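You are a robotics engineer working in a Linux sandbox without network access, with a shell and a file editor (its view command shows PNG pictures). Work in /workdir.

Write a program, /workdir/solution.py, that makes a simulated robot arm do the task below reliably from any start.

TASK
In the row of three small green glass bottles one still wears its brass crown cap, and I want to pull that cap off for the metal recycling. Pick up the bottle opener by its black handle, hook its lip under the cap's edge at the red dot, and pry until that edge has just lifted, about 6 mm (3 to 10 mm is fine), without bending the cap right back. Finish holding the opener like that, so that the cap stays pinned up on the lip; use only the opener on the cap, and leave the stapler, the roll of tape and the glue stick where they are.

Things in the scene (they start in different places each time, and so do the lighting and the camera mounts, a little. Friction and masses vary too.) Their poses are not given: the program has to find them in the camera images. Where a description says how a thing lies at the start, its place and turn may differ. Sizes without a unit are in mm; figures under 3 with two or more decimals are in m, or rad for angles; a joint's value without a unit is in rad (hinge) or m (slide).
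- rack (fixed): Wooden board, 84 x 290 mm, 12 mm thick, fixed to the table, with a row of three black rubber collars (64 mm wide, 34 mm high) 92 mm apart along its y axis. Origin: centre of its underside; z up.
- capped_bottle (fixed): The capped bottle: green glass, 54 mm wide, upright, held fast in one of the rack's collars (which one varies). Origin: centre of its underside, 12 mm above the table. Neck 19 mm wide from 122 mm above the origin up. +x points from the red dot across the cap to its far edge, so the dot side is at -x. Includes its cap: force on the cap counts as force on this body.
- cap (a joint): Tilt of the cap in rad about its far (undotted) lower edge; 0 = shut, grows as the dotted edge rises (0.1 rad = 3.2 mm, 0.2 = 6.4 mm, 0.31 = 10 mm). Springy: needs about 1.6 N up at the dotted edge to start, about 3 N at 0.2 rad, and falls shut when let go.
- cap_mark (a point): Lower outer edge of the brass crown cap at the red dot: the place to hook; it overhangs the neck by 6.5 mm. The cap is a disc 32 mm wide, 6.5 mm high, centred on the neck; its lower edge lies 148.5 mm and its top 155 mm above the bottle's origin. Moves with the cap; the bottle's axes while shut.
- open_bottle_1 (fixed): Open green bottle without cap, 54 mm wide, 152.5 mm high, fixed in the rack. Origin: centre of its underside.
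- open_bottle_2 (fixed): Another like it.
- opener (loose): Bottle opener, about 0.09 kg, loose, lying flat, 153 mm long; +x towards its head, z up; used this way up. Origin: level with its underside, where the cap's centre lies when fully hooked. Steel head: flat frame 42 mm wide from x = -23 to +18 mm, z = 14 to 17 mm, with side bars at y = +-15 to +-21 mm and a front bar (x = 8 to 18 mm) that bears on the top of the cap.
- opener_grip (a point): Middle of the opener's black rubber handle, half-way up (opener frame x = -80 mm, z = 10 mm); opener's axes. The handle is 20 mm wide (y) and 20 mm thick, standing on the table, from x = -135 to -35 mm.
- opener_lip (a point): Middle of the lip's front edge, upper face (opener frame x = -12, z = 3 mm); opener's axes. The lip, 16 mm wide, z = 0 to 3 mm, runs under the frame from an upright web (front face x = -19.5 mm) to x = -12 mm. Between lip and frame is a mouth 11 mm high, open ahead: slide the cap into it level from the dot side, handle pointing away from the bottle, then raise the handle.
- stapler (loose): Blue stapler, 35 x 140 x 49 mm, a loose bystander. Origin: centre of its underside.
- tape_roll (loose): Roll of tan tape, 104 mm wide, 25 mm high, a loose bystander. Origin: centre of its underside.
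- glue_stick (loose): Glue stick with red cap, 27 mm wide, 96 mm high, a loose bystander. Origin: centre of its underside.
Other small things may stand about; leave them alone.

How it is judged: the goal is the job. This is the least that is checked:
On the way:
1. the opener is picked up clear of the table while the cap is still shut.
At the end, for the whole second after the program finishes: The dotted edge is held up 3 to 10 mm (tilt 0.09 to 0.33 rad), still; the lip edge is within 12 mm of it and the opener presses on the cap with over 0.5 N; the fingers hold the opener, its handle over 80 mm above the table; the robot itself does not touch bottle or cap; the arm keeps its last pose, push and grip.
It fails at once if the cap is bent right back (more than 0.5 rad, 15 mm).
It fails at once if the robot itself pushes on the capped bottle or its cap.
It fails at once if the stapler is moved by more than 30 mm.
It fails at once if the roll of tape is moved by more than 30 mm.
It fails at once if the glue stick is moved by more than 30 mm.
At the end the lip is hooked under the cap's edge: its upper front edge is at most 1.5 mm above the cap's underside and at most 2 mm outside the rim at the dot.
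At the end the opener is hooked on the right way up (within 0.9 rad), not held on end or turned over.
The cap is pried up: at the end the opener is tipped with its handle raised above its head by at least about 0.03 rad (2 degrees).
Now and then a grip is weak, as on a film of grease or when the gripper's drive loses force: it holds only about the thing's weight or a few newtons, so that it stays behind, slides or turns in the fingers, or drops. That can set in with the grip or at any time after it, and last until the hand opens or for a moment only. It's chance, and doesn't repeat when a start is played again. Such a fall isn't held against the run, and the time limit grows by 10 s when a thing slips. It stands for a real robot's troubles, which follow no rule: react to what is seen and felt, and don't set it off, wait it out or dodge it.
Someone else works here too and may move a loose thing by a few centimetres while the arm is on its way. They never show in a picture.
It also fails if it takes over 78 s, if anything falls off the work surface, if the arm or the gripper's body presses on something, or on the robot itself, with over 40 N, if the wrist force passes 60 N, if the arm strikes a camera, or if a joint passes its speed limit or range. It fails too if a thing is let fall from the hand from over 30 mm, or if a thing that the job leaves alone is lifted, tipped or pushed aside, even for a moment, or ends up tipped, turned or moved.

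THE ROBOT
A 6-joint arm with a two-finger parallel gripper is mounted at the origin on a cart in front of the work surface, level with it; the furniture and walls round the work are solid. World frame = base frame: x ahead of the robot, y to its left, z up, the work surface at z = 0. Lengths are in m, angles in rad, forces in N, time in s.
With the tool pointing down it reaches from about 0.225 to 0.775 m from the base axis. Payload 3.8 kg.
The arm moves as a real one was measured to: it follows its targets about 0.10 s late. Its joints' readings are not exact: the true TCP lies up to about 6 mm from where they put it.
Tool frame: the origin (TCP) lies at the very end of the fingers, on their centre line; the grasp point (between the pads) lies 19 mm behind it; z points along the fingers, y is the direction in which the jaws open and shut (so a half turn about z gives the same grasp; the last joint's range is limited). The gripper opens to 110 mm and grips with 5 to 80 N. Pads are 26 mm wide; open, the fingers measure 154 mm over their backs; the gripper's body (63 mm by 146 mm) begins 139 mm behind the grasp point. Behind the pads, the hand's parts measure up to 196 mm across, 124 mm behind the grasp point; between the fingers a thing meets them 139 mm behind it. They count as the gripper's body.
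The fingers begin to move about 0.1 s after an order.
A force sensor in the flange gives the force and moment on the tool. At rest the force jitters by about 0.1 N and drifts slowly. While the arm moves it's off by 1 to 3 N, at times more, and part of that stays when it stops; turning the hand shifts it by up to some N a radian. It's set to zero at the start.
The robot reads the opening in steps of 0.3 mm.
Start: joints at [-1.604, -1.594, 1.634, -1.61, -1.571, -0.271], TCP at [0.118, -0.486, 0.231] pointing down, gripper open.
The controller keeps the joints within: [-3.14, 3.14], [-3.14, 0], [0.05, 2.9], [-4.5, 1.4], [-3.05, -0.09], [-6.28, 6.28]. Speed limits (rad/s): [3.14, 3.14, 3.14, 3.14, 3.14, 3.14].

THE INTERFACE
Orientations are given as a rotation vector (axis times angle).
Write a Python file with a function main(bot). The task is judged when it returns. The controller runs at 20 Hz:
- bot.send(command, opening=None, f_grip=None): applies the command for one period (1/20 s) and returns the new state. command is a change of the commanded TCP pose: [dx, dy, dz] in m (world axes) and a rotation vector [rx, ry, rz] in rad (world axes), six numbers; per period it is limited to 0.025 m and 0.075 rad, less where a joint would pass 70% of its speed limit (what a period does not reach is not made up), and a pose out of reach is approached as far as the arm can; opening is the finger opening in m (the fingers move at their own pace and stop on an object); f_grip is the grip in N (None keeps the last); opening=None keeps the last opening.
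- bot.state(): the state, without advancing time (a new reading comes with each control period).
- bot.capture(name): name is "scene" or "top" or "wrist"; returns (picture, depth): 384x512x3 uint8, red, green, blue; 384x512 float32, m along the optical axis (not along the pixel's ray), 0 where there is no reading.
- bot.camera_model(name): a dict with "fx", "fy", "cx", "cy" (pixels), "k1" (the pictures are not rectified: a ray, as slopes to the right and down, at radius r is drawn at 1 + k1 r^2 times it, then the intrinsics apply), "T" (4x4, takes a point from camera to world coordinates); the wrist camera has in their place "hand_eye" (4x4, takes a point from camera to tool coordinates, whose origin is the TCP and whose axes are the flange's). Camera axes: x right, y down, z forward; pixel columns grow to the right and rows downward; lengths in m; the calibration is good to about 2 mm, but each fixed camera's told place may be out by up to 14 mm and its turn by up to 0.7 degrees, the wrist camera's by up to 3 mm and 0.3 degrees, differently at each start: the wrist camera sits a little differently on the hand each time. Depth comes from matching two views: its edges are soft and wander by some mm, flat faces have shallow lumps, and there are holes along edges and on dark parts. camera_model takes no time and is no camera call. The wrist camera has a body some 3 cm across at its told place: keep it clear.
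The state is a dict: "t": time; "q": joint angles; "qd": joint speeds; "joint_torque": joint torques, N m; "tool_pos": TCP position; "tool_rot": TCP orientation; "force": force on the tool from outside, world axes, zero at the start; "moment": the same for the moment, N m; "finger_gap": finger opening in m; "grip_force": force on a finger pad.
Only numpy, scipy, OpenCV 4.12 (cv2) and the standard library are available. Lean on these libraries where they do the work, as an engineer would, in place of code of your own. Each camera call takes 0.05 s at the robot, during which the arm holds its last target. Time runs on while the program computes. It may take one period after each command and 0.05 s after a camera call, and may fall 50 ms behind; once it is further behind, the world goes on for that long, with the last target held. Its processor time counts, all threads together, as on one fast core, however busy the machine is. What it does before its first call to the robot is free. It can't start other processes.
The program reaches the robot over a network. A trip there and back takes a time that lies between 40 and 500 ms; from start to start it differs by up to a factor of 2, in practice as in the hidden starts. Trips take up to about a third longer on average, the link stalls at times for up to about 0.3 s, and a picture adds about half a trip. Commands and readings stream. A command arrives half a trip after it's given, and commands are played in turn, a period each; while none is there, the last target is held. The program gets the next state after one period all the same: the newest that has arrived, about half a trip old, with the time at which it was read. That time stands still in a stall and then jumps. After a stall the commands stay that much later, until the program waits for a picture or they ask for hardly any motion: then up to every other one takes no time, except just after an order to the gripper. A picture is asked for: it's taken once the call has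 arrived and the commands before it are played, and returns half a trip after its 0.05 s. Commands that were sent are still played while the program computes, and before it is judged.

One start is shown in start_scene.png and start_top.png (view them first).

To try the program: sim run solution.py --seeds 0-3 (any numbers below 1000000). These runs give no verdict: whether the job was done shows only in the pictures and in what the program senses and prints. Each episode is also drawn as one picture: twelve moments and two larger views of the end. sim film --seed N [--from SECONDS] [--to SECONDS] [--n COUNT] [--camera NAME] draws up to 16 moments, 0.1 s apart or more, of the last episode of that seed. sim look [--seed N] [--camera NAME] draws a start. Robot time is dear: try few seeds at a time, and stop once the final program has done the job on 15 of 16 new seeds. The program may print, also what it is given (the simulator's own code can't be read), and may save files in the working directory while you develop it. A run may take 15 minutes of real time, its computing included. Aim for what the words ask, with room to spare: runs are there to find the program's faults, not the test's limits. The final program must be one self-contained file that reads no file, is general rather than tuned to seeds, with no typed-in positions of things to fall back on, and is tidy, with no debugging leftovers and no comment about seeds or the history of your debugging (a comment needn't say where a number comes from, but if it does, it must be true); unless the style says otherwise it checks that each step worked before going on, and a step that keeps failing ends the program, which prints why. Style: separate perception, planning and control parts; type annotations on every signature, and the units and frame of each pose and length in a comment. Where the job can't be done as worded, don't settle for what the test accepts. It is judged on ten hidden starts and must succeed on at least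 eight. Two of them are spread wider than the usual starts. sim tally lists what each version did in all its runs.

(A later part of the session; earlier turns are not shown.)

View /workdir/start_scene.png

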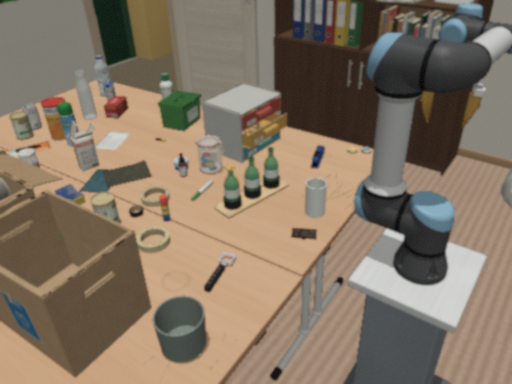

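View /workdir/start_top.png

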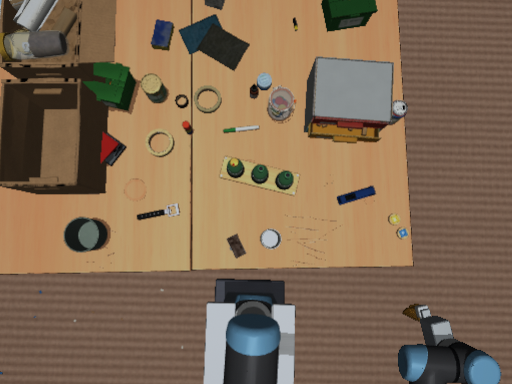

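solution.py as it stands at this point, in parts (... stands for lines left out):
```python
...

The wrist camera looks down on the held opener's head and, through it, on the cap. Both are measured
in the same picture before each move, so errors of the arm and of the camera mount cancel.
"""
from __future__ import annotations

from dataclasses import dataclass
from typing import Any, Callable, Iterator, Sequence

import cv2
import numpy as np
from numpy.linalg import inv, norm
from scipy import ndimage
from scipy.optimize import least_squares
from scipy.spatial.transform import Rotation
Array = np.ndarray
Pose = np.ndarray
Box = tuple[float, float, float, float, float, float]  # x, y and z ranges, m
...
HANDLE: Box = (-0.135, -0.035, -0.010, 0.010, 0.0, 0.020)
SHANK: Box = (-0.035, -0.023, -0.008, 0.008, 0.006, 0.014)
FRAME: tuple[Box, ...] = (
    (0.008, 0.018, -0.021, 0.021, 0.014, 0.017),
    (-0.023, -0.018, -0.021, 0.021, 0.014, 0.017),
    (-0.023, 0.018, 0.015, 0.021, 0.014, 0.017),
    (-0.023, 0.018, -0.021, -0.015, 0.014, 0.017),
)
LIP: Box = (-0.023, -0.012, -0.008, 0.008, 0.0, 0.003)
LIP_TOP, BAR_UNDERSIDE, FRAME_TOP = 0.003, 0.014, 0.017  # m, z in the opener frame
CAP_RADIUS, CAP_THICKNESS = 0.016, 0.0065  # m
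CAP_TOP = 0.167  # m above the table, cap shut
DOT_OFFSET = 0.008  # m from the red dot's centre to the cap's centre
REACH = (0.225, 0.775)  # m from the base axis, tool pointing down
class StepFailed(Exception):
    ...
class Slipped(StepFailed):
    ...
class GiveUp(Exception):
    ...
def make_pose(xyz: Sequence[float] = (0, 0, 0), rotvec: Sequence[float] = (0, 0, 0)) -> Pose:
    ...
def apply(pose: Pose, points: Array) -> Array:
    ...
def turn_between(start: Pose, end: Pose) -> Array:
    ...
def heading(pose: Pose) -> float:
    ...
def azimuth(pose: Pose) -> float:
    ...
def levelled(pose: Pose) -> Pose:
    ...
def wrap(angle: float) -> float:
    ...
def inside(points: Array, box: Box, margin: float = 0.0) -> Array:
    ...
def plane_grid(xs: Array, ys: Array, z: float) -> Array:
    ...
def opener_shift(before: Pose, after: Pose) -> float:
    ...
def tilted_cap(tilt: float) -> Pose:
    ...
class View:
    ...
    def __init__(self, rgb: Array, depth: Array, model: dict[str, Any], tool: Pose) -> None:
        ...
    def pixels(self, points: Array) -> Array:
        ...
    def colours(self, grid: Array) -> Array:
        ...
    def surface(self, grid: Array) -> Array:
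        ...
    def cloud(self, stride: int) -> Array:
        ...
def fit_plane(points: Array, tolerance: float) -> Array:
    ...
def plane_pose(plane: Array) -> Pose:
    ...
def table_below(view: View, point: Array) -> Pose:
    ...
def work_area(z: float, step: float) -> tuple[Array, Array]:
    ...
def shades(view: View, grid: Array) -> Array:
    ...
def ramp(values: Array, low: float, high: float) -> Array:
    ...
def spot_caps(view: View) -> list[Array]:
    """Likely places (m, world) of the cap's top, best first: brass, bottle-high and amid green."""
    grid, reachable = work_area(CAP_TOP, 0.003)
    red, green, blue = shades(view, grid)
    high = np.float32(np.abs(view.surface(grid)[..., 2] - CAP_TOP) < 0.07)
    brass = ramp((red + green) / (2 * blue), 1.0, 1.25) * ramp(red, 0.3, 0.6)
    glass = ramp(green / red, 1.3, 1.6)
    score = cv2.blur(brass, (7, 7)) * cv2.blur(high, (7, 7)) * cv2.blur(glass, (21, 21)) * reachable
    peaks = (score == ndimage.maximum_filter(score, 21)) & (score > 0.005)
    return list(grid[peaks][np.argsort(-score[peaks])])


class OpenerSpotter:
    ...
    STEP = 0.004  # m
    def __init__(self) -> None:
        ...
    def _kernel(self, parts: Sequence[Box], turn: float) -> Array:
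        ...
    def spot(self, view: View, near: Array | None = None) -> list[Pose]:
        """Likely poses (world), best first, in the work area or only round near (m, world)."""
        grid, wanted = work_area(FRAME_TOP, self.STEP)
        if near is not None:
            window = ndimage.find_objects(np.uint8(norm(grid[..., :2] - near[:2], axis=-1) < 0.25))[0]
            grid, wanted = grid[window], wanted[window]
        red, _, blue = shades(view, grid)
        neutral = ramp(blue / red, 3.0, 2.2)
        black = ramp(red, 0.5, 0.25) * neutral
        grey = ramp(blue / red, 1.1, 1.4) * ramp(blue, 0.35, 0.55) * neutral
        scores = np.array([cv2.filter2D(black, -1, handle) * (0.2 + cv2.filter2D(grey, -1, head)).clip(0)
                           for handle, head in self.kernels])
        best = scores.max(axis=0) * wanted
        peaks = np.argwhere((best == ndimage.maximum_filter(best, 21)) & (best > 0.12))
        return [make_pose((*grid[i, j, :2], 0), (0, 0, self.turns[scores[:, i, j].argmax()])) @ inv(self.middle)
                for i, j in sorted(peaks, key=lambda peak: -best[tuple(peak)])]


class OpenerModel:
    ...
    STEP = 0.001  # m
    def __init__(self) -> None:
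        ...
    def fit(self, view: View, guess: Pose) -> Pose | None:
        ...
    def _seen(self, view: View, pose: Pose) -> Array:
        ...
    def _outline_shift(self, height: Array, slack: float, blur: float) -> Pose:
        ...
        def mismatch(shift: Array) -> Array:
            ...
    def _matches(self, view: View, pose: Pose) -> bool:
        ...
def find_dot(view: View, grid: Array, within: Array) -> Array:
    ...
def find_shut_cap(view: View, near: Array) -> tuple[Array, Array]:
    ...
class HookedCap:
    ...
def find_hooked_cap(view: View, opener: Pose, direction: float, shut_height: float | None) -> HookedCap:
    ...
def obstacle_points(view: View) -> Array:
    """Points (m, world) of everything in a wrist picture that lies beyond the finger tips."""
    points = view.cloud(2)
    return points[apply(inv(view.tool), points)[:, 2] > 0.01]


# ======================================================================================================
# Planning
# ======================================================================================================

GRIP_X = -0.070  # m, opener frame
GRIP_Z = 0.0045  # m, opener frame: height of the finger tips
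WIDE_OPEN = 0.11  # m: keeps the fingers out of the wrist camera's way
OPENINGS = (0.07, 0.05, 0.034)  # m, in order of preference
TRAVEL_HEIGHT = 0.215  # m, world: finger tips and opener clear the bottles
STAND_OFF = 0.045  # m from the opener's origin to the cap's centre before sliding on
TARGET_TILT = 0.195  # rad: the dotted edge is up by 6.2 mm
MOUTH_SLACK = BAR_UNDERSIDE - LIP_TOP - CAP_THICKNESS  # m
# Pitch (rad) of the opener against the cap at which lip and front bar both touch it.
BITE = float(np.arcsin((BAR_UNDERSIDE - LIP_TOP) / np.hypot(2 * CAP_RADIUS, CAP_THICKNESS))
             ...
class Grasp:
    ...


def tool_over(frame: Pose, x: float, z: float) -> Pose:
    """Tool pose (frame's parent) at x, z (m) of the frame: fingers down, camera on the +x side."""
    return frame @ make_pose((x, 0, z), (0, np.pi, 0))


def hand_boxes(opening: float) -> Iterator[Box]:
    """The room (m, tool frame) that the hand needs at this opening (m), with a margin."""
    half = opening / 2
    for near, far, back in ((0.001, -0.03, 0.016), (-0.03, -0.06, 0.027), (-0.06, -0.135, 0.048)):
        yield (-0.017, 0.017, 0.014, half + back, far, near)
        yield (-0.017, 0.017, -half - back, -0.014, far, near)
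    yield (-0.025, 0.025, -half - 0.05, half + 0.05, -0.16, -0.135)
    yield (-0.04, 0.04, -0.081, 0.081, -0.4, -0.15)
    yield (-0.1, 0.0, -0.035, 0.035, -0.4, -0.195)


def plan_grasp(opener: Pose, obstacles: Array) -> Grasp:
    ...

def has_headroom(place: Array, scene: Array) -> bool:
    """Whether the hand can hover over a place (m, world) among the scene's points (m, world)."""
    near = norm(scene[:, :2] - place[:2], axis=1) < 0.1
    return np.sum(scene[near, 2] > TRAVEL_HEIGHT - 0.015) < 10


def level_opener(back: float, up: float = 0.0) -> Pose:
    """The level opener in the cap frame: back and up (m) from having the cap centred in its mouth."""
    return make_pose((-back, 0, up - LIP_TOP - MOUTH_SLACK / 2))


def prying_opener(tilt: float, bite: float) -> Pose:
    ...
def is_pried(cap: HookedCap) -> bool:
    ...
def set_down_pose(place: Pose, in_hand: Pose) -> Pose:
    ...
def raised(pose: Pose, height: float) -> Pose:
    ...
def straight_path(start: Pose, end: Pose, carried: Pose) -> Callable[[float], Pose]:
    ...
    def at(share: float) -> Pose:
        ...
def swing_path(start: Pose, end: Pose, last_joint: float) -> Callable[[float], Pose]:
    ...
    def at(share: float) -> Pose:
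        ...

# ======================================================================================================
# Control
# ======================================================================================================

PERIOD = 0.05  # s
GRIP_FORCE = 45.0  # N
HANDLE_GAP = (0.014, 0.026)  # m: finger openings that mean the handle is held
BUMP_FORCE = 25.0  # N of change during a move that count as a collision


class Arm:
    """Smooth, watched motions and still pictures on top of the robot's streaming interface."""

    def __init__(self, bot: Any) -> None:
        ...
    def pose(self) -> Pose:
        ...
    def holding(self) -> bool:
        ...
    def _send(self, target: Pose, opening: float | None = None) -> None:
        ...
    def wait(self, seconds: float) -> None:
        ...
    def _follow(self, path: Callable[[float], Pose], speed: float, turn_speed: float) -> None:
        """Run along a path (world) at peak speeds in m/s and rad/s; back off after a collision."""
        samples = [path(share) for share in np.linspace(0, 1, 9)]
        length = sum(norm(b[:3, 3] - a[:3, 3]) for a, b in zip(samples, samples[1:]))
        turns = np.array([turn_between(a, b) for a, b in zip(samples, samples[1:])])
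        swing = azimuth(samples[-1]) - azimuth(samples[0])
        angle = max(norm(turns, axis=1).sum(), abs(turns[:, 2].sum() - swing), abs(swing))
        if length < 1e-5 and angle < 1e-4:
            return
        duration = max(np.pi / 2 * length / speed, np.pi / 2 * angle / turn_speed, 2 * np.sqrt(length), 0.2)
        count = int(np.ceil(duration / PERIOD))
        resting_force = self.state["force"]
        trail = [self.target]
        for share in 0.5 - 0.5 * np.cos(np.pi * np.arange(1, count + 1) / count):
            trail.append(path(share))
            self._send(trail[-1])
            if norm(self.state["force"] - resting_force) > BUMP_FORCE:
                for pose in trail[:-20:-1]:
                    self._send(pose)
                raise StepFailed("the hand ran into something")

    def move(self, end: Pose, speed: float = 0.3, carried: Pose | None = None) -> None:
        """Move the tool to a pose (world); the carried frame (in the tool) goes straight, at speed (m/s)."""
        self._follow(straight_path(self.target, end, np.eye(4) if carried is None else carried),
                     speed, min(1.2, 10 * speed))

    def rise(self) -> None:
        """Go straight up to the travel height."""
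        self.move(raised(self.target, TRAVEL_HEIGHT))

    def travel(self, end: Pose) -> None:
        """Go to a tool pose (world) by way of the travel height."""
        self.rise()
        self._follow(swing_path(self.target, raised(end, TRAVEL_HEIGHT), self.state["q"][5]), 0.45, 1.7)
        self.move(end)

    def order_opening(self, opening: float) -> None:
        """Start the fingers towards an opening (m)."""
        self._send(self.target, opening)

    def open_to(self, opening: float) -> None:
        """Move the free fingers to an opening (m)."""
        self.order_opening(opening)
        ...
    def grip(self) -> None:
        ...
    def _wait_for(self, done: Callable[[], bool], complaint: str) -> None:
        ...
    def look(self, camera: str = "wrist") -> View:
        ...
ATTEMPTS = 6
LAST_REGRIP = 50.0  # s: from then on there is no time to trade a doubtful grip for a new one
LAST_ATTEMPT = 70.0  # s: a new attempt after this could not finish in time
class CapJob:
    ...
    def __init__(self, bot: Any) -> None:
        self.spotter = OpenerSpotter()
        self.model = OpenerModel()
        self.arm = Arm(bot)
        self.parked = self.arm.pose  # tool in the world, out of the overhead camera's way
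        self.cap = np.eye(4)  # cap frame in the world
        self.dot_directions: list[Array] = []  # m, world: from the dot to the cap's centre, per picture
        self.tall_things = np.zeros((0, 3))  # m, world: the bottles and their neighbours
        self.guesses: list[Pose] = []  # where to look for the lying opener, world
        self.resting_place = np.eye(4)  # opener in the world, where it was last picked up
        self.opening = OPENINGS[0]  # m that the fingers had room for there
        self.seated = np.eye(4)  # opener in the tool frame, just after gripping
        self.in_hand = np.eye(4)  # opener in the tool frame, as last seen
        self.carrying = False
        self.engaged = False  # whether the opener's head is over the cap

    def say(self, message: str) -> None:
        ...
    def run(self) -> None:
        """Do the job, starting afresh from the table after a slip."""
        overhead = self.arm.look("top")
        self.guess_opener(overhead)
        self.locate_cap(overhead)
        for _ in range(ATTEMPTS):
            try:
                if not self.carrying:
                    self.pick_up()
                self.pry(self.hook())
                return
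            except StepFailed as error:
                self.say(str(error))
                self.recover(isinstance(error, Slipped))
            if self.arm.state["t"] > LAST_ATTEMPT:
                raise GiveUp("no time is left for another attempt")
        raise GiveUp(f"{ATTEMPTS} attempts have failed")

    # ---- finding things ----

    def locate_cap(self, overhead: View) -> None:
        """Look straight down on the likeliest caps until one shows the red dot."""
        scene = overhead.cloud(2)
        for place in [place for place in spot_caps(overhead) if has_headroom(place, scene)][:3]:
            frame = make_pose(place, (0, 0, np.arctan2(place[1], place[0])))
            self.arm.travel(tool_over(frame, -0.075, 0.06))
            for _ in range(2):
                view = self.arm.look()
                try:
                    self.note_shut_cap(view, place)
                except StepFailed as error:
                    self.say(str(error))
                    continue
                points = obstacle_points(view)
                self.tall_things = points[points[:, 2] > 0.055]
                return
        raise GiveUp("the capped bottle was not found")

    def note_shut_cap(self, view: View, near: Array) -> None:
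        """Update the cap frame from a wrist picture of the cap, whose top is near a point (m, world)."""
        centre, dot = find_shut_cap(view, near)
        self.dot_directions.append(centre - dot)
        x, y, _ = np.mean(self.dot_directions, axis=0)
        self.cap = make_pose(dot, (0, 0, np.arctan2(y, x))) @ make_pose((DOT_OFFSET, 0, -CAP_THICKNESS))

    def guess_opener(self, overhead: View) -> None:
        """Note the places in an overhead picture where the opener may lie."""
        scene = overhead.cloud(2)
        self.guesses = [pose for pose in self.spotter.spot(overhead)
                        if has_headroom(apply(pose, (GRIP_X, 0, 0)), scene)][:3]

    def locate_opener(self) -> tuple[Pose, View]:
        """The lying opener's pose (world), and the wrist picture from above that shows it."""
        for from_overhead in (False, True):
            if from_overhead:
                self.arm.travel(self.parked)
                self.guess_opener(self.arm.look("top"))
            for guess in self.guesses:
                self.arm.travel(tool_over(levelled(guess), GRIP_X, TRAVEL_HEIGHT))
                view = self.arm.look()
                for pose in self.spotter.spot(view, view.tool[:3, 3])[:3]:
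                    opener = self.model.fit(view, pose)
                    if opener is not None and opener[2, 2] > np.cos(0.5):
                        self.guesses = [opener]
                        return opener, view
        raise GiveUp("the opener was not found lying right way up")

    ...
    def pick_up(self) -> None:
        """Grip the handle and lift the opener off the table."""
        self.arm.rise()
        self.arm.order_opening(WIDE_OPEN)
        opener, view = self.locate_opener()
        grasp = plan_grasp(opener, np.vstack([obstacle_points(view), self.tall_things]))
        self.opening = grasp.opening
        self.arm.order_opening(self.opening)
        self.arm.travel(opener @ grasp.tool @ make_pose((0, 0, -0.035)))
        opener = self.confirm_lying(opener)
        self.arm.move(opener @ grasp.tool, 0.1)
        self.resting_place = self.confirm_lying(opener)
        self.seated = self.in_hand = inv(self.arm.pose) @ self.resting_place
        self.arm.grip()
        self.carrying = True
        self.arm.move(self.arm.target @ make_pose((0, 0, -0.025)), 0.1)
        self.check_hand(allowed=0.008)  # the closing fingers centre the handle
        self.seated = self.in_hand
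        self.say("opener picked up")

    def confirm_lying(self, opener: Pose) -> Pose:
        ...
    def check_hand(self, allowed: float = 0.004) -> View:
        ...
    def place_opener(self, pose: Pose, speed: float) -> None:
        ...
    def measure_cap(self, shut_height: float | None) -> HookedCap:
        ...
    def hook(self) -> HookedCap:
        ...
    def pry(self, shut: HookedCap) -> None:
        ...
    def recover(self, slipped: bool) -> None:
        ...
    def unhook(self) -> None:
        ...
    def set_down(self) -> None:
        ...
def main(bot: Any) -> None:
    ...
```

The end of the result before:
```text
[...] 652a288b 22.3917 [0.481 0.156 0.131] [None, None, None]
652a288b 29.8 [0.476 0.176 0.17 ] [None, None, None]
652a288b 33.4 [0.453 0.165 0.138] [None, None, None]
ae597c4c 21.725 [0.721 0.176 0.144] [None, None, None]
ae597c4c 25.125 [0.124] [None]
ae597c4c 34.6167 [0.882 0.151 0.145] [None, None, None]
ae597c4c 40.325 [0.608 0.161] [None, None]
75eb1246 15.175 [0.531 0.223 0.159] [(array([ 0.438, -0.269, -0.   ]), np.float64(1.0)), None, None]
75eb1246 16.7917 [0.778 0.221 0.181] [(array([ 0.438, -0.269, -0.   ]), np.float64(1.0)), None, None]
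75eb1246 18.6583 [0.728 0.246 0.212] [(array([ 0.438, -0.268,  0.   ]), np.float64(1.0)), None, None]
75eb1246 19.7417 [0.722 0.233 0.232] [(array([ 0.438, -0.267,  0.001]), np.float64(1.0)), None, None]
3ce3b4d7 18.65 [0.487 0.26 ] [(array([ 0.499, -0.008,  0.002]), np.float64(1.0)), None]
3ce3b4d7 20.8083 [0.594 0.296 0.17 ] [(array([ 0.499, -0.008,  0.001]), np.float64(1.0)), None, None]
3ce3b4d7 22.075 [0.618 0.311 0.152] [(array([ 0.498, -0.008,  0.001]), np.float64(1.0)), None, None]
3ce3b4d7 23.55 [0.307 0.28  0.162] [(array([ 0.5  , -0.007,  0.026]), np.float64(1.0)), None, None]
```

```bash
cd /workdir; python3 - <<'E'
s=open('solution.py').read()
def rep(a,b):
    global s
    assert s.count(a)==1,(s.count(a),a)
    s=s.replace(a,b)
a=s.index("def hand_boxes"); b=s.index("def level_opener(")
s=s[:a]+'''def hand_boxes(opening: float, margin: float) -> Iterator[Box]:
    """The room (m, tool frame) that hand and camera need at this opening (m), with a margin (m) round it."""
    half, thick = opening / 2 + margin, 0.013 + margin
    for near, far, back in ((0.001, -0.03, 0.013), (-0.03, -0.06, 0.023), (-0.06, -0.14, 0.043)):
        yield (-thick, thick, 0.014, half + back, far, near)
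        yield (-thick, thick, -half - back, -0.014, far, near)
    yield (-thick, thick, -half - 0.043, half + 0.043, -0.16, margin - 0.143)
    yield (-0.032 - margin, 0.032 + margin, -0.073 - margin, 0.073 + margin, -0.4, margin - 0.158)
    yield (-0.092 - margin, 0.0, -0.028 - margin, 0.028 + margin, -0.4, margin - 0.2)


def plan_grasp(opener: Pose, obstacles: Array) -> Grasp:
    """The best grasp of the opener (pose in the world) that keeps clear of the points (m, world)."""
    points = apply(inv(opener), obstacles)
    points = points[(norm(points[:, :2] - (GRIP_X, 0), axis=1) < 0.16) & (points[:, 2] > 0.003)]
    for margin, x, z in product((0.008, 0.003), GRIP_X + np.array((0, 0.015, -0.02, -0.04)),
                                (GRIP_Z, GRIP_Z + 0.005)):
        tool = tool_over(np.eye(4), x, z)
        local = apply(inv(tool), points)
        for opening in OPENINGS:
            if sum(inside(local, box).sum() for box in hand_boxes(opening, margin)) < 4:
                return Grasp(tool, opening)
    raise StepFailed("there is no room for the hand round the opener's handle")


def plan_lookout(frame: Pose, x: float, scene: Array) -> Pose:
    """Tool pose (world) for a picture from above x (m) of a frame (world), clear of the scene (m, world)."""
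    tool = tool_over(levelled(frame), x, 0.0)
    heights = np.sort(scene[norm(scene[:, :2] - tool[:2, 3], axis=1) < 0.12, 2])
    tallest = heights[-8] if len(heights) >= 8 else 0.0  # a few stray readings do not count
    return raised(tool, float(np.clip(tallest + 0.025, TRAVEL_HEIGHT, 0.4)))


'''+s[b:]
rep("from typing import","from itertools import product\nfrom typing import")
rep("WIDE_OPEN = 0.11  # m: keeps the fingers out of the wrist camera's way\n","")
rep("order_opening(WIDE_OPEN)","order_opening(OPENINGS[0])")
rep('''    """Points (m, world) of everything in a wrist picture that lies beyond the finger tips."""
    points = view.cloud(2)
    return points[apply(inv(view.tool), points)[:, 2] > 0.01]''','''    """Points (m, world) of everything in a wrist picture but the hand."""
    points = view.cloud(2)
    return points[~inside(apply(inv(view.tool), points), (-0.05, 0.05, -0.115, 0.115, -0.3, 0.01))]''')
a=s.index("    def rise(self)"); b=s.index("    def order_opening")
s=s[:a]+'''    def travel(self, end: Pose) -> None:
        """Go to a tool pose (world): up to the travel height at least, round the base, and down."""
        height = max(TRAVEL_HEIGHT, self.target[2, 3], end[2, 3])
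        self.move(raised(self.target, height))
        self._follow(swing_path(self.target, raised(end, height), self.state["q"][5]), 0.45, 1.7)
        self.move(end)

'''+s[b:]
rep("        self.arm.rise()\n","        self.arm.move(raised(self.arm.target, TRAVEL_HEIGHT))\n")
rep("if length < 1e-5 and angle < 1e-4:","if length < 5e-5 and angle < 2e-4:")
rep('''        scene = overhead.cloud(2)
        for place in [place for place in spot_caps(overhead) if has_headroom(place, scene)][:3]:
''','''        for place in spot_caps(overhead)[:3]:
''')
rep("self.arm.travel(tool_over(frame, -0.075, 0.06))","self.arm.travel(plan_lookout(frame, -0.075, self.scene))")
rep("self.arm.travel(tool_over(levelled(guess), GRIP_X, TRAVEL_HEIGHT))","self.arm.travel(plan_lookout(guess, GRIP_X, self.scene))")
a=s.index("    def guess_opener"); b=s.index("    def locate_opener")
s=s[:a]+s[b:]
rep('''    def locate_cap(self''','''    def survey(self) -> View:
        """Take an overhead picture with the arm parked, and note where the opener may lie."""
        self.arm.travel(self.parked)
        overhead = self.arm.look("top")
        self.scene = overhead.cloud(2)
        self.guesses = self.spotter.spot(overhead)[:2]
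        return overhead

    def locate_cap(self''')
rep('''        overhead = self.arm.look("top")
        self.guess_opener(overhead)
        self.locate_cap(overhead)
''','''        self.locate_cap(self.survey())
''')
rep('''                self.arm.travel(self.parked)
                self.guess_opener(self.arm.look("top"))
''','''                self.survey()
''')
rep("        self.tall_things = np.zeros((0, 3))","        self.scene = np.zeros((0, 3))  # m, world: all that the overhead camera saw\n        self.tall_things = np.zeros((0, 3))")
rep("(best > 0.12))","(best > max(0.15, 0.5 * best.max())))")
rep("(score > 0.005)","(score > max(0.005, 0.2 * score.max()))")
open('solution.py','w').write(s)
E
cat > dev/t6.py <<'E'
import sys,glob,pickle,time; sys.path.insert(0,'.')
from solution import *
np.set_printoptions(precision=3,suppress=True,linewidth=200)
sp=OpenerSpotter(); M=OpenerModel()
def V(s): return View(s['rgb'],s['depth'],s['m'],make_pose(s['st']['tool_pos'],s['st']['tool_rot']))
for f in sorted(glob.glob('data/r_*')):
    sh,log=pickle.load(open(f,'rb')); v=V(sh[0]); sc=v.cloud(2); g=sp.spot(v); c=spot_caps(v)
    tall=obstacle_points(V(sh[1])); tall=tall[tall[:,2]>0.055]
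    w=V(sh[2]); o=M.fit(w,sp.spot(w,w.tool[:3,3])[0]); P=obstacle_points(w); gr=plan_grasp(o,np.vstack([P,tall]))
    Q=P[(P[:,2]>0.14)&(P[:,1]>0.3)]
    print(f[7:15],len(g),len(c),plan_lookout(g[0],GRIP_X,sc)[:3,3],plan_lookout(make_pose(c[0]),-.075,sc)[2,3],gr.opening,gr.tool[:3,3],len(Q),Q[:,1].min() if len(Q) else '')
    # replay of all in-hand fits
    prev=None;bad=0
    for s in sh[3:]:
        if s['name']=='wrist' and s['st']['grip_force']>10:
            w=V(s); bad+=M.fit(w,w.tool@inv(tool_over(np.eye(4),GRIP_X,GRIP_Z))) is None
    if bad: print('   in-hand fit failures',bad)
E
python3 dev/t6.py
```

```text
05c52b7a 1 1 [0.397 0.424 0.215] 0.215 0.07 [-0.07   0.     0.004] 0 
10d4c59e 1 1 [0.498 0.369 0.215] 0.215 0.07 [-0.07   0.     0.004] 1566 0.5479608741163589
1377b67a 1 1 [0.447 0.328 0.215] 0.215 0.07 [-0.07   0.     0.004] 0 
1c503f92 1 1 [0.391 0.379 0.215] 0.215 0.07 [-0.07   0.     0.004] 1074 0.5438044813713427
3b5fef4f 1 1 [0.496 0.351 0.215] 0.215 0.07 [-0.07   0.     0.004] 1738 0.545333275402007
3ce3b4d7 1 1 [0.399 0.387 0.215] 0.215 0.07 [-0.07   0.     0.004] 0 
50797518 1 1 [0.541 0.335 0.215] 0.215 0.07 [-0.07   0.     0.004] 53 0.5605878857508109
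5e5bed6d 1 1 [0.447 0.362 0.215] 0.215 0.07 [-0.07   0.     0.004] 748 0.5486657575785767
652a288b 1 1 [0.487 0.365 0.215] 0.215 0.07 [-0.07   0.     0.004] 0 
724b03fc 1 1 [0.496 0.299 0.215] 0.215 0.07 [-0.07   0.     0.004] 752 0.5469252318963078
75eb1246 1 1 [0.55  0.449 0.286] 0.215 0.07 [-0.07   0.     0.004] 3061 0.5474180228231669
7fd7f653 1 1 [0.427 0.449 0.215] 0.215 0.07 [-0.07   0.     0.004] 102 0.5497080818370509
8dc4b5d8 1 1 [0.437 0.408 0.215] 0.215 0.07 [-0.07   0.     0.004] 4 0.5460816857801255
a346ff8a 1 1 [0.437 0.382 0.215] 0.215 0.07 [-0.07   0.     0.004] 1392 0.5453453095397409
ae597c4c 1 1 [0.429 0.288 0.215] 0.215 0.07 [-0.07   0.     0.004] 461 0.5457015635101217
c8d2ddc3 1 1 [0.435 0.436 0.215] 0.215 0.07 [-0.07   0.     0.004] 119 0.5496658289839034
d09d4a3d 1 1 [0.462 0.419 0.215] 0.215 0.07 [-0.07   0.     0.004] 302 0.5506928041091568
ecf2a03d 1 1 [0.463 0.349 0.215] 0.215 0.07 [-0.07   0.     0.004] 871 0.5455644011781139
eef990a1 1 1 [0.436 0.305 0.215] 0.215 0.07 [-0.07   0.     0.004] 0 
f149767c 1 1 [0.58  0.371 0.215] 0.215 0.07 [-0.07   0.     0.004] 2469 0.5501145331151902
```

```bash
cd /workdir; cat > dev/inject.py <<'E'

import zlib
_send=_Rec.send; _po=CapJob.place_opener
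_inj={'calls':0,'i':None,'over':False}
PLAN={'eef990a1':('drop',1),'1377b67a':('weak',4),'ae597c4c':('slip',3),'652a288b':('slip',1)}
def _place(self,*a):
    _inj['calls']+=1; return _po(self,*a)
CapJob.place_opener=_place
def _isend(s,c,**k):
    kind,at=PLAN['%08x'%zlib.crc32(np.asarray(s.b.camera_model('top')['T']).round(5).tobytes())]
    if _inj['i'] is not None and k['opening']: _inj['over']=True
    if _inj['calls']>=at and not _inj['over']:
        i=_inj['i']=0 if _inj['i'] is None else _inj['i']+1
        if i==0: print('INJECT',kind,s.log[-1]['t'])
        if kind=='weak': k['f_grip']=5
        if kind=='drop' and i==0: k['opening']=0.026
        if kind=='drop' and i==6: k['opening']=0.0
        if kind=='slip' and i==0: k['opening']=0.0198
        if kind=='slip' and i==7: k['opening']=0.0
    return _send(s,c,**k)
_Rec.send=_isend
E
cat solution.py dev/rec.py dev/inject.py > dev/run_drop.py; sim run dev/run_drop.py --seeds 20,21,23,25 > o.txt; cat o.txt
```

```text
seed 20: ran (53.57 s, 0.48 s of it while the program computed)
  peaks (forces smoothed over 0.04 s; joint_speed as a share of its limit): {'wrist_N': 5.74, 'joint_speed': 0.27}; upsets: ['opener was moved 26 mm at 5.3 s']
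  printed:
                 cap [642.2 -58.5 170.7] dot r 8.03 dir 0.009
     10.8 s    hand [-70.1   0.2   4.5] [-0.001  0.     0.003] F [ -0.8 -14.   -0.2] g 0.0003 0.0
     10.8 s  the opener is no longer where it was in the hand
     18.0 s    hand [-69.9  -0.4   4.5] [-0.01   0.002  0.003] F [ -0.9 -14.4  -0.8] g 0.0163 45.0
     18.0 s  opener picked up
     21.5 s    hand [-70.1  -0.5   4.5] [-0.005  0.002  0.005] F [-6.3 -6.9 -0.6] g 0.0163 45.0
                 cap [641.4 -58.5 170.6] dot r 7.02 dir 0.022
     22.4 s    hand [-70.   -0.7   4.5] [-0.004  0.002  0.006] F [-5.9 -7.1 -0.6] g 0.0163 45.0
                 cap [641.4 -58.4 170.6] dot r 6.94 dir 0.031
     24.6 s    hand [-69.6  -0.6   4.5] [-0.004  0.002  0.006] F [-5.6 -7.1 -0.7] g 0.0163 45.0
                 tilt 0.000 slope 0.001 overlap 3.63 lip 2.39 bar 2.03
     24.6 s  lip hooked under the cap
     26.1 s    hand [-69.5  -0.5   4.8] [-0.011  0.006  0.006] F [-4.9 -7.3 -0.7] g 0.0163 45.0
                 tilt 0.021 slope 0.013 overlap 3.74 lip -0.05 bar -0.19
    INJECT weak 25.7083
     27.2 s    hand [-69.5  -0.6   4.9] [-0.006  0.006  0.005] F [-4.3 -7.4 -0.1] g 0.0195 5.0
     27.2 s  the grip has lost its force
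     40.9 s    hand [-70.1  -0.5   4.5] [-0.003  0.001  0.004] F [ -0.6 -13.8  -1. ] g 0.0163 45.0
     40.9 s  opener picked up
     44.5 s    hand [-70.2  -0.6   4.6] [-0.005  0.001  0.005] F [-5.6 -7.6 -0.4] g 0.0163 45.0
                 cap [641.5 -58.4 170.6] dot r 7.08 dir 0.042
     45.4 s    hand [-70.2  -0.5   4.5] [-0.006  0.002  0.005] F [-6.1 -7.5 -0.2] g 0.0163 45.0
                 cap [641.6 -58.5 170.6] dot r 7.10 dir 0.020
     47.4 s    hand [-69.6  -0.3   4.5] [-0.007  0.001  0.004] F [-5.8 -7.3 -0.3] g 0.0163 45.0
                 tilt 0.000 slope -0.009 overlap 3.50 lip 2.36 bar 2.07
     47.4 s  lip hooked under the cap
     49.0 s    hand [-69.5  -0.6   4.8] [-0.002  0.005  0.005] F [-5.2 -7.4 -0.9] g 0.0163 45.0
                 tilt 0.031 slope 0.011 overlap 3.88 lip 0.18 bar -0.10
     50.1 s    hand [-69.5  -0.6   4.8] [-0.     0.004  0.005] F [-4.5 -7.1 -0.4] g 0.0163 45.0
                 tilt 0.124 slope 0.119 overlap 4.01 lip 0.03 bar -0.02
     51.2 s    hand [-69.6  -0.8   4.7] [0.001 0.004 0.007] F [-3.9 -8.   0.2] g 0.0163 45.0
                 tilt 0.179 slope 0.181 overlap 3.86 lip -0.38 bar -0.13
     52.1 s    hand [-69.5  -0.5   4.8] [-0.005  0.005  0.006] F [-3.7 -7.7 -0.1] g 0.0163 45.0
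                 tilt 0.180 slope 0.173 overlap 3.80 lip -0.33 bar -0.19
     52.1 s  done: the dotted edge is held up by 5.7 mm
    rec 1377b67a
seed 21: ran (25.54 s, 0.26 s of it while the program computed)
  peaks (forces smoothed over 0.04 s; joint_speed as a share of its limit): {'wrist_N': 3.18, 'joint_speed': 0.54}
  printed:
                 cap [538.9 -16.5 169.8] dot r 8.83 dir -0.143
     12.0 s    hand [-69.9  -1.2   4.6] [-0.006  0.002  0.012] F [ 0.6 -1.3 -0.8] g 0.0175 45.0
     12.0 s  opener picked up
     16.4 s    hand [-69.9  -1.3   4.4] [-0.005  0.     0.014] F [-1.6  0.8 -0.1] g 0.0175 45.0
                 cap [537.4 -16.8 169.7] dot r 7.41 dir -0.206
    INJECT slip 16.025
     17.3 s    hand [-69.9  -1.    4.5] [-0.009  0.002  0.01 ] F [-1.7  1.1 -0.4] g 0.0175 45.0
                 cap [537.2 -16.5 169.7] dot r 7.12 dir -0.218
     19.5 s    hand [-69.6  -1.2   4.5] [0.001 0.001 0.012] F [-2.1  1.  -0.9] g 0.0175 45.0
                 tilt 0.000 slope -0.026 overlap 3.86 lip 2.17 bar 2.12
     19.5 s  lip hooked under the cap
     21.0 s    hand [-69.4  -1.3   4.9] [-0.002  0.007  0.012] F [-2.2  0.7 -2.3] g 0.0175 45.0
                 tilt 0.019 slope 0.012 overlap 3.52 lip -0.31 bar -0.05
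     22.1 s    hand [-69.3  -1.2   4.9] [-0.008  0.007  0.013] F [-2.7  0.9 -2.8] g 0.0175 45.0
                 tilt 0.114 slope 0.093 overlap 3.92 lip -0.36 bar 0.03
     23.2 s    hand [-69.4  -1.4   4.9] [-0.002  0.007  0.014] F [-2.9  1.3 -2.8] g 0.0175 45.0
                 tilt 0.182 slope 0.181 overlap 3.65 lip -0.58 bar -0.18
     24.1 s    hand [-69.4  -1.3   4.9] [-0.003  0.007  0.014] F [-3.   1.2 -3. ] g 0.0175 45.0
                 tilt 0.187 slope 0.188 overlap 3.65 lip -0.50 bar -0.08
     24.1 s  done: the dotted edge is held up by 6.0 mm
    rec 652a288b
seed 23: ran (23.88 s, 0.27 s of it while the program computed)
  peaks (forces smoothed over 0.04 s; joint_speed as a share of its limit): {'wrist_N': 5.99, 'joint_speed': 0.42}; upsets: ['opener was moved 27 mm at 4.9 s']
  printed:
                 cap [ 662.9 -149.7  172.4] dot r 7.91 dir -0.154
     11.0 s    hand [-69.8  -1.4   4.5] [-0.003  0.002  0.011] F [-2.4  4.2 -1.4] g 0.0175 45.0
     11.0 s  opener picked up
     14.6 s    hand [-70.   -1.1   4.6] [-0.008  0.003  0.012] F [-6.5  5.7 -0.7] g 0.0175 45.0
                 cap [ 662.7 -149.4  172.2] dot r 7.28 dir -0.066
     15.6 s    hand [-69.9  -1.4   4.6] [-0.003  0.002  0.014] F [-6.7  6.1 -0.9] g 0.0175 45.0
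                 cap [ 662.6 -149.4  172.2] dot r 7.12 dir -0.080
     17.6 s    hand [-69.7  -1.2   4.5] [0.    0.001 0.013] F [-7.1  5.7 -1.2] g 0.0175 45.0
                 tilt 0.000 slope -0.016 overlap 3.84 lip 2.37 bar 2.06
     17.6 s  lip hooked under the cap
    INJECT slip 17.275
     19.2 s    hand [-69.5  -1.1   4.8] [-0.007  0.004  0.012] F [-6.8  5.6 -1.9] g 0.0169 30.8
                 tilt 0.021 slope 0.000 overlap 3.58 lip -0.09 bar -0.09
     20.4 s    hand [-69.6  -1.2   4.7] [-0.006  0.002  0.013] F [-7.3  5.5 -2.1] g 0.0169 30.8
                 tilt 0.109 slope 0.098 overlap 3.71 lip -0.29 bar -0.15
     21.5 s    hand [-69.6  -1.2   4.7] [-0.005  0.002  0.013] F [-7.2  5.5 -1.8] g 0.0169 30.8
                 tilt 0.188 slope 0.206 overlap 3.71 lip -0.52 bar -0.18
     22.5 s    hand [-69.6  -1.5   4.7] [-0.003  0.002  0.015] F [-7.3  5.2 -1.9] g 0.0169 30.8
                 tilt 0.186 slope 0.206 overlap 3.60 lip -0.61 bar -0.16
     22.5 s  done: the dotted edge is held up by 5.9 mm
    rec ae597c4c
seed 25: ran (34.23 s, 0.34 s of it while the program computed)
  peaks (forces smoothed over 0.04 s; joint_speed as a share of its limit): {'wrist_N': 2.28, 'joint_speed': 0.39}
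  printed:
                 cap [650.6 -27.3 170.7] dot r 7.82 dir 0.189
     12.1 s    hand [-69.9   1.3   4.6] [-0.008  0.002  0.   ] F [-0.1  1.2 -0.8] g 0.0175 45.0
     12.1 s  opener picked up
     17.1 s    hand [-69.8   1.2   4.6] [-0.007  0.001  0.006] F [ 0.8 -0.2 -0.3] g 0.0175 45.0
                 cap [649.6 -27.9 170.5] dot r 7.22 dir 0.204
    INJECT drop 16.8
     17.8 s    hand [-69.8   1.2   4.6] [-0.007  0.001  0.006] F [ 0.8 -0.4  0.7] g 0.0003 0.0
     17.8 s  the opener is no longer where it was in the hand
     23.8 s    hand [-69.9   1.3   4.6] [-0.007  0.001 -0.   ] F [ 0.7 -0.1 -0.4] g 0.0175 45.0
     23.8 s  opener picked up
     26.0 s    hand [-69.6   1.    4.6] [-0.007  0.001  0.008] F [ 0.5 -0.1 -0.2] g 0.0175 45.0
                 cap [649.8 -27.8 170.5] dot r 7.26 dir 0.178
     26.7 s    hand [-69.6   1.1   4.6] [-0.009  0.002  0.011] F [ 0.6 -0.  -0.4] g 0.0175 45.0
                 cap [649.8 -28.  170.6] dot r 7.28 dir 0.164
     28.7 s    hand [-69.3   1.1   4.6] [-0.007  0.001  0.012] F [-0.  -0.1 -0.6] g 0.0175 45.0
                 tilt 0.000 slope -0.020 overlap 3.71 lip 2.01 bar 2.27
     28.7 s  lip hooked under the cap
     30.0 s    hand [-69.2   1.3   4.7] [-0.009  0.003  0.012] F [ 0.6 -0.6 -1.3] g 0.0175 45.0
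                 tilt 0.023 slope 0.003 overlap 3.91 lip -0.04 bar -0.09
     31.1 s    hand [-69.2   1.4   4.6] [-0.009  0.002  0.012] F [ 0.8  0.  -1.8] g 0.0175 45.0
                 tilt 0.117 slope 0.098 overlap 4.04 lip -0.15 bar -0.06
     32.1 s    hand [-69.3   1.    4.6] [-0.004  0.001  0.016] F [ 0.5  0.1 -2.5] g 0.0175 45.0
                 tilt 0.185 slope 0.164 overlap 3.89 lip -0.38 bar -0.15
     32.9 s    hand [-69.4   1.3   4.6] [-0.005  0.001  0.013] F [ 0.2  0.1 -2.4] g 0.0175 45.0
                 tilt 0.182 slope 0.166 overlap 3.90 lip -0.47 bar -0.17
     32.9 s  done: the dotted edge is held up by 5.8 mm
    rec eef990a1
seed 20 drawn, picture: /workdir/pics/film_30_20.png
seed 21 drawn, picture: /workdir/pics/film_30_21.png
seed 23 drawn, picture: /workdir/pics/film_30_23.png
seed 25 drawn, picture: /workdir/pics/film_30_25.png
4 run
```

```bash
cd /workdir; sed -i 's/HANDLE_GAP = (0.014, 0.026)/HANDLE_GAP = (0.011, 0.026)/' solution.py; cat > dev/inject.py <<'E'

import zlib
_send=_Rec.send; _po=CapJob.place_opener
_inj={'calls':0,'on':False,'over':False,'o':0.0194}
PLAN={'eef990a1':(1.0,1),'ae597c4c':(0.8,2),'652a288b':(0.55,2)}
def _place(self,*a):
    _inj['calls']+=1; return _po(self,*a)
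CapJob.place_opener=_place
def _fake(st):
    return dict(st,grip_force=45.0) if _inj['on'] and not _inj['over'] and st['finger_gap']>0.01 else st
def _isend(s,c,**k):
    f,at=PLAN['%08x'%zlib.crc32(np.asarray(s.b.camera_model('top')['T']).round(5).tobytes())]
    if _inj['on'] and k['opening']: _inj['over']=True
    if _inj['calls']>=at and not _inj['over']:
        if not _inj['on']: print('INJECT',s.log[-1]['t']); _inj['n']=0
        _inj['on']=True; _inj['n']+=1
        g=s.log[-1]['grip_force']
        if _inj['n']>10 and _inj['n']%6==0 and g>f*1.2: _inj['o']+=min(0.0002,(g-f)*0.00005); print('   true grip',round(g,2),_inj['o'])
        k['opening']=_inj['o']
    return _fake(_send(s,c,**k))
_Rec.send=_isend
_Rec.state=lambda s:_fake(s.b.state())
E
cat solution.py dev/rec.py dev/inject.py > dev/run_drop.py; sim run dev/run_drop.py --seeds 21,23 > o.txt; cat o.txt
```

```text
seed 21: ran (39.39 s, 0.71 s of it while the program computed)
  peaks (forces smoothed over 0.04 s; joint_speed as a share of its limit): {'wrist_N': 2.06, 'joint_speed': 0.55}
  printed:
                 cap [538.9 -16.7 169.7] dot r 8.83 dir -0.159
     12.0 s    hand [-69.8  -1.2   4.5] [-0.011  0.002  0.012] F [ 0.6 -1.3 -0.8] g 0.0175 45.0
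     12.0 s  opener picked up
     16.4 s    hand [-69.9  -1.1   4.4] [-0.001  0.002  0.01 ] F [-1.3  0.9 -0.2] g 0.0175 45.0
                 cap [537.4 -16.8 169.8] dot r 7.50 dir -0.202
     17.2 s    hand [-70.   -1.1   4.5] [-0.003  0.001  0.011] F [-1.6  1.3 -0.5] g 0.0175 45.0
                 cap [537.1 -16.5 169.7] dot r 7.16 dir -0.191
    INJECT 16.875
       true grip 4.51 0.019598184262812138
       true grip 4.47 0.01979433447241783
       true grip 3.0 0.019916700749769808
       true grip 1.54 0.019965951652228833
     20.0 s    hand [-70.   -1.1   4.5] [-0.003  0.001  0.011] F [-1.8  0.6  0.4] g 0.0198 45.0
     20.0 s  the opener is no longer where it was in the hand
     37.9 s  giving up: the opener was not found lying right way up
    rec 652a288b
seed 23: ran (40.24 s, 0.7 s of it while the program computed)
  peaks (forces smoothed over 0.04 s; joint_speed as a share of its limit): {'wrist_N': 6.03, 'joint_speed': 0.44}; upsets: ['opener was moved 27 mm at 4.9 s']
  printed:
                 cap [ 662.8 -149.8  172.4] dot r 7.82 dir -0.170
     10.9 s    hand [-70.   -1.4   4.5] [-0.002  0.002  0.011] F [-2.6  3.7 -1.5] g 0.0175 45.0
     10.9 s  opener picked up
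     14.6 s    hand [-69.9  -1.2   4.5] [0.001 0.002 0.01 ] F [-6.4  5.8 -0.7] g 0.0175 45.0
                 cap [ 662.6 -149.5  172.2] dot r 7.17 dir -0.098
     15.5 s    hand [-70.   -1.1   4.6] [-0.004  0.002  0.01 ] F [-6.6  6.1 -0.9] g 0.0175 45.0
                 cap [ 662.6 -149.5  172.2] dot r 7.18 dir -0.105
    INJECT 15.1333
       true grip 4.1 0.019565118514597416
       true grip 4.05 0.019727708521932365
       true grip 2.94 0.019834646905511618
       true grip 1.84 0.01988667341299355
     17.6 s    hand [-69.6  -1.2   4.8] [-0.003  0.004  0.011] F [-6.9  5.7 -1.2] g 0.0198 45.0
                 tilt 0.000 slope -0.010 overlap 3.71 lip 2.50 bar 1.82
     17.6 s  lip hooked under the cap
     19.1 s    hand [-69.7  -1.3   5.2] [ 0.001 -0.012  0.01 ] F [-6.5  5.7 -2.2] g 0.0198 45.0
                 tilt 0.006 slope -0.004 overlap 3.64 lip -0.16 bar 0.07
     20.4 s    hand [-69.7  -1.3   5.2] [ 0.001 -0.012  0.01 ] F [-7.3  5.4 -0.5] g 0.0198 45.0
     20.4 s  the opener is no longer where it was in the hand
     38.8 s  giving up: the opener was not found lying right way up
    rec ae597c4c
seed 21 drawn, picture: /workdir/pics/film_32_21.png
seed 23 drawn, picture: /workdir/pics/film_32_23.png
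2 run
```

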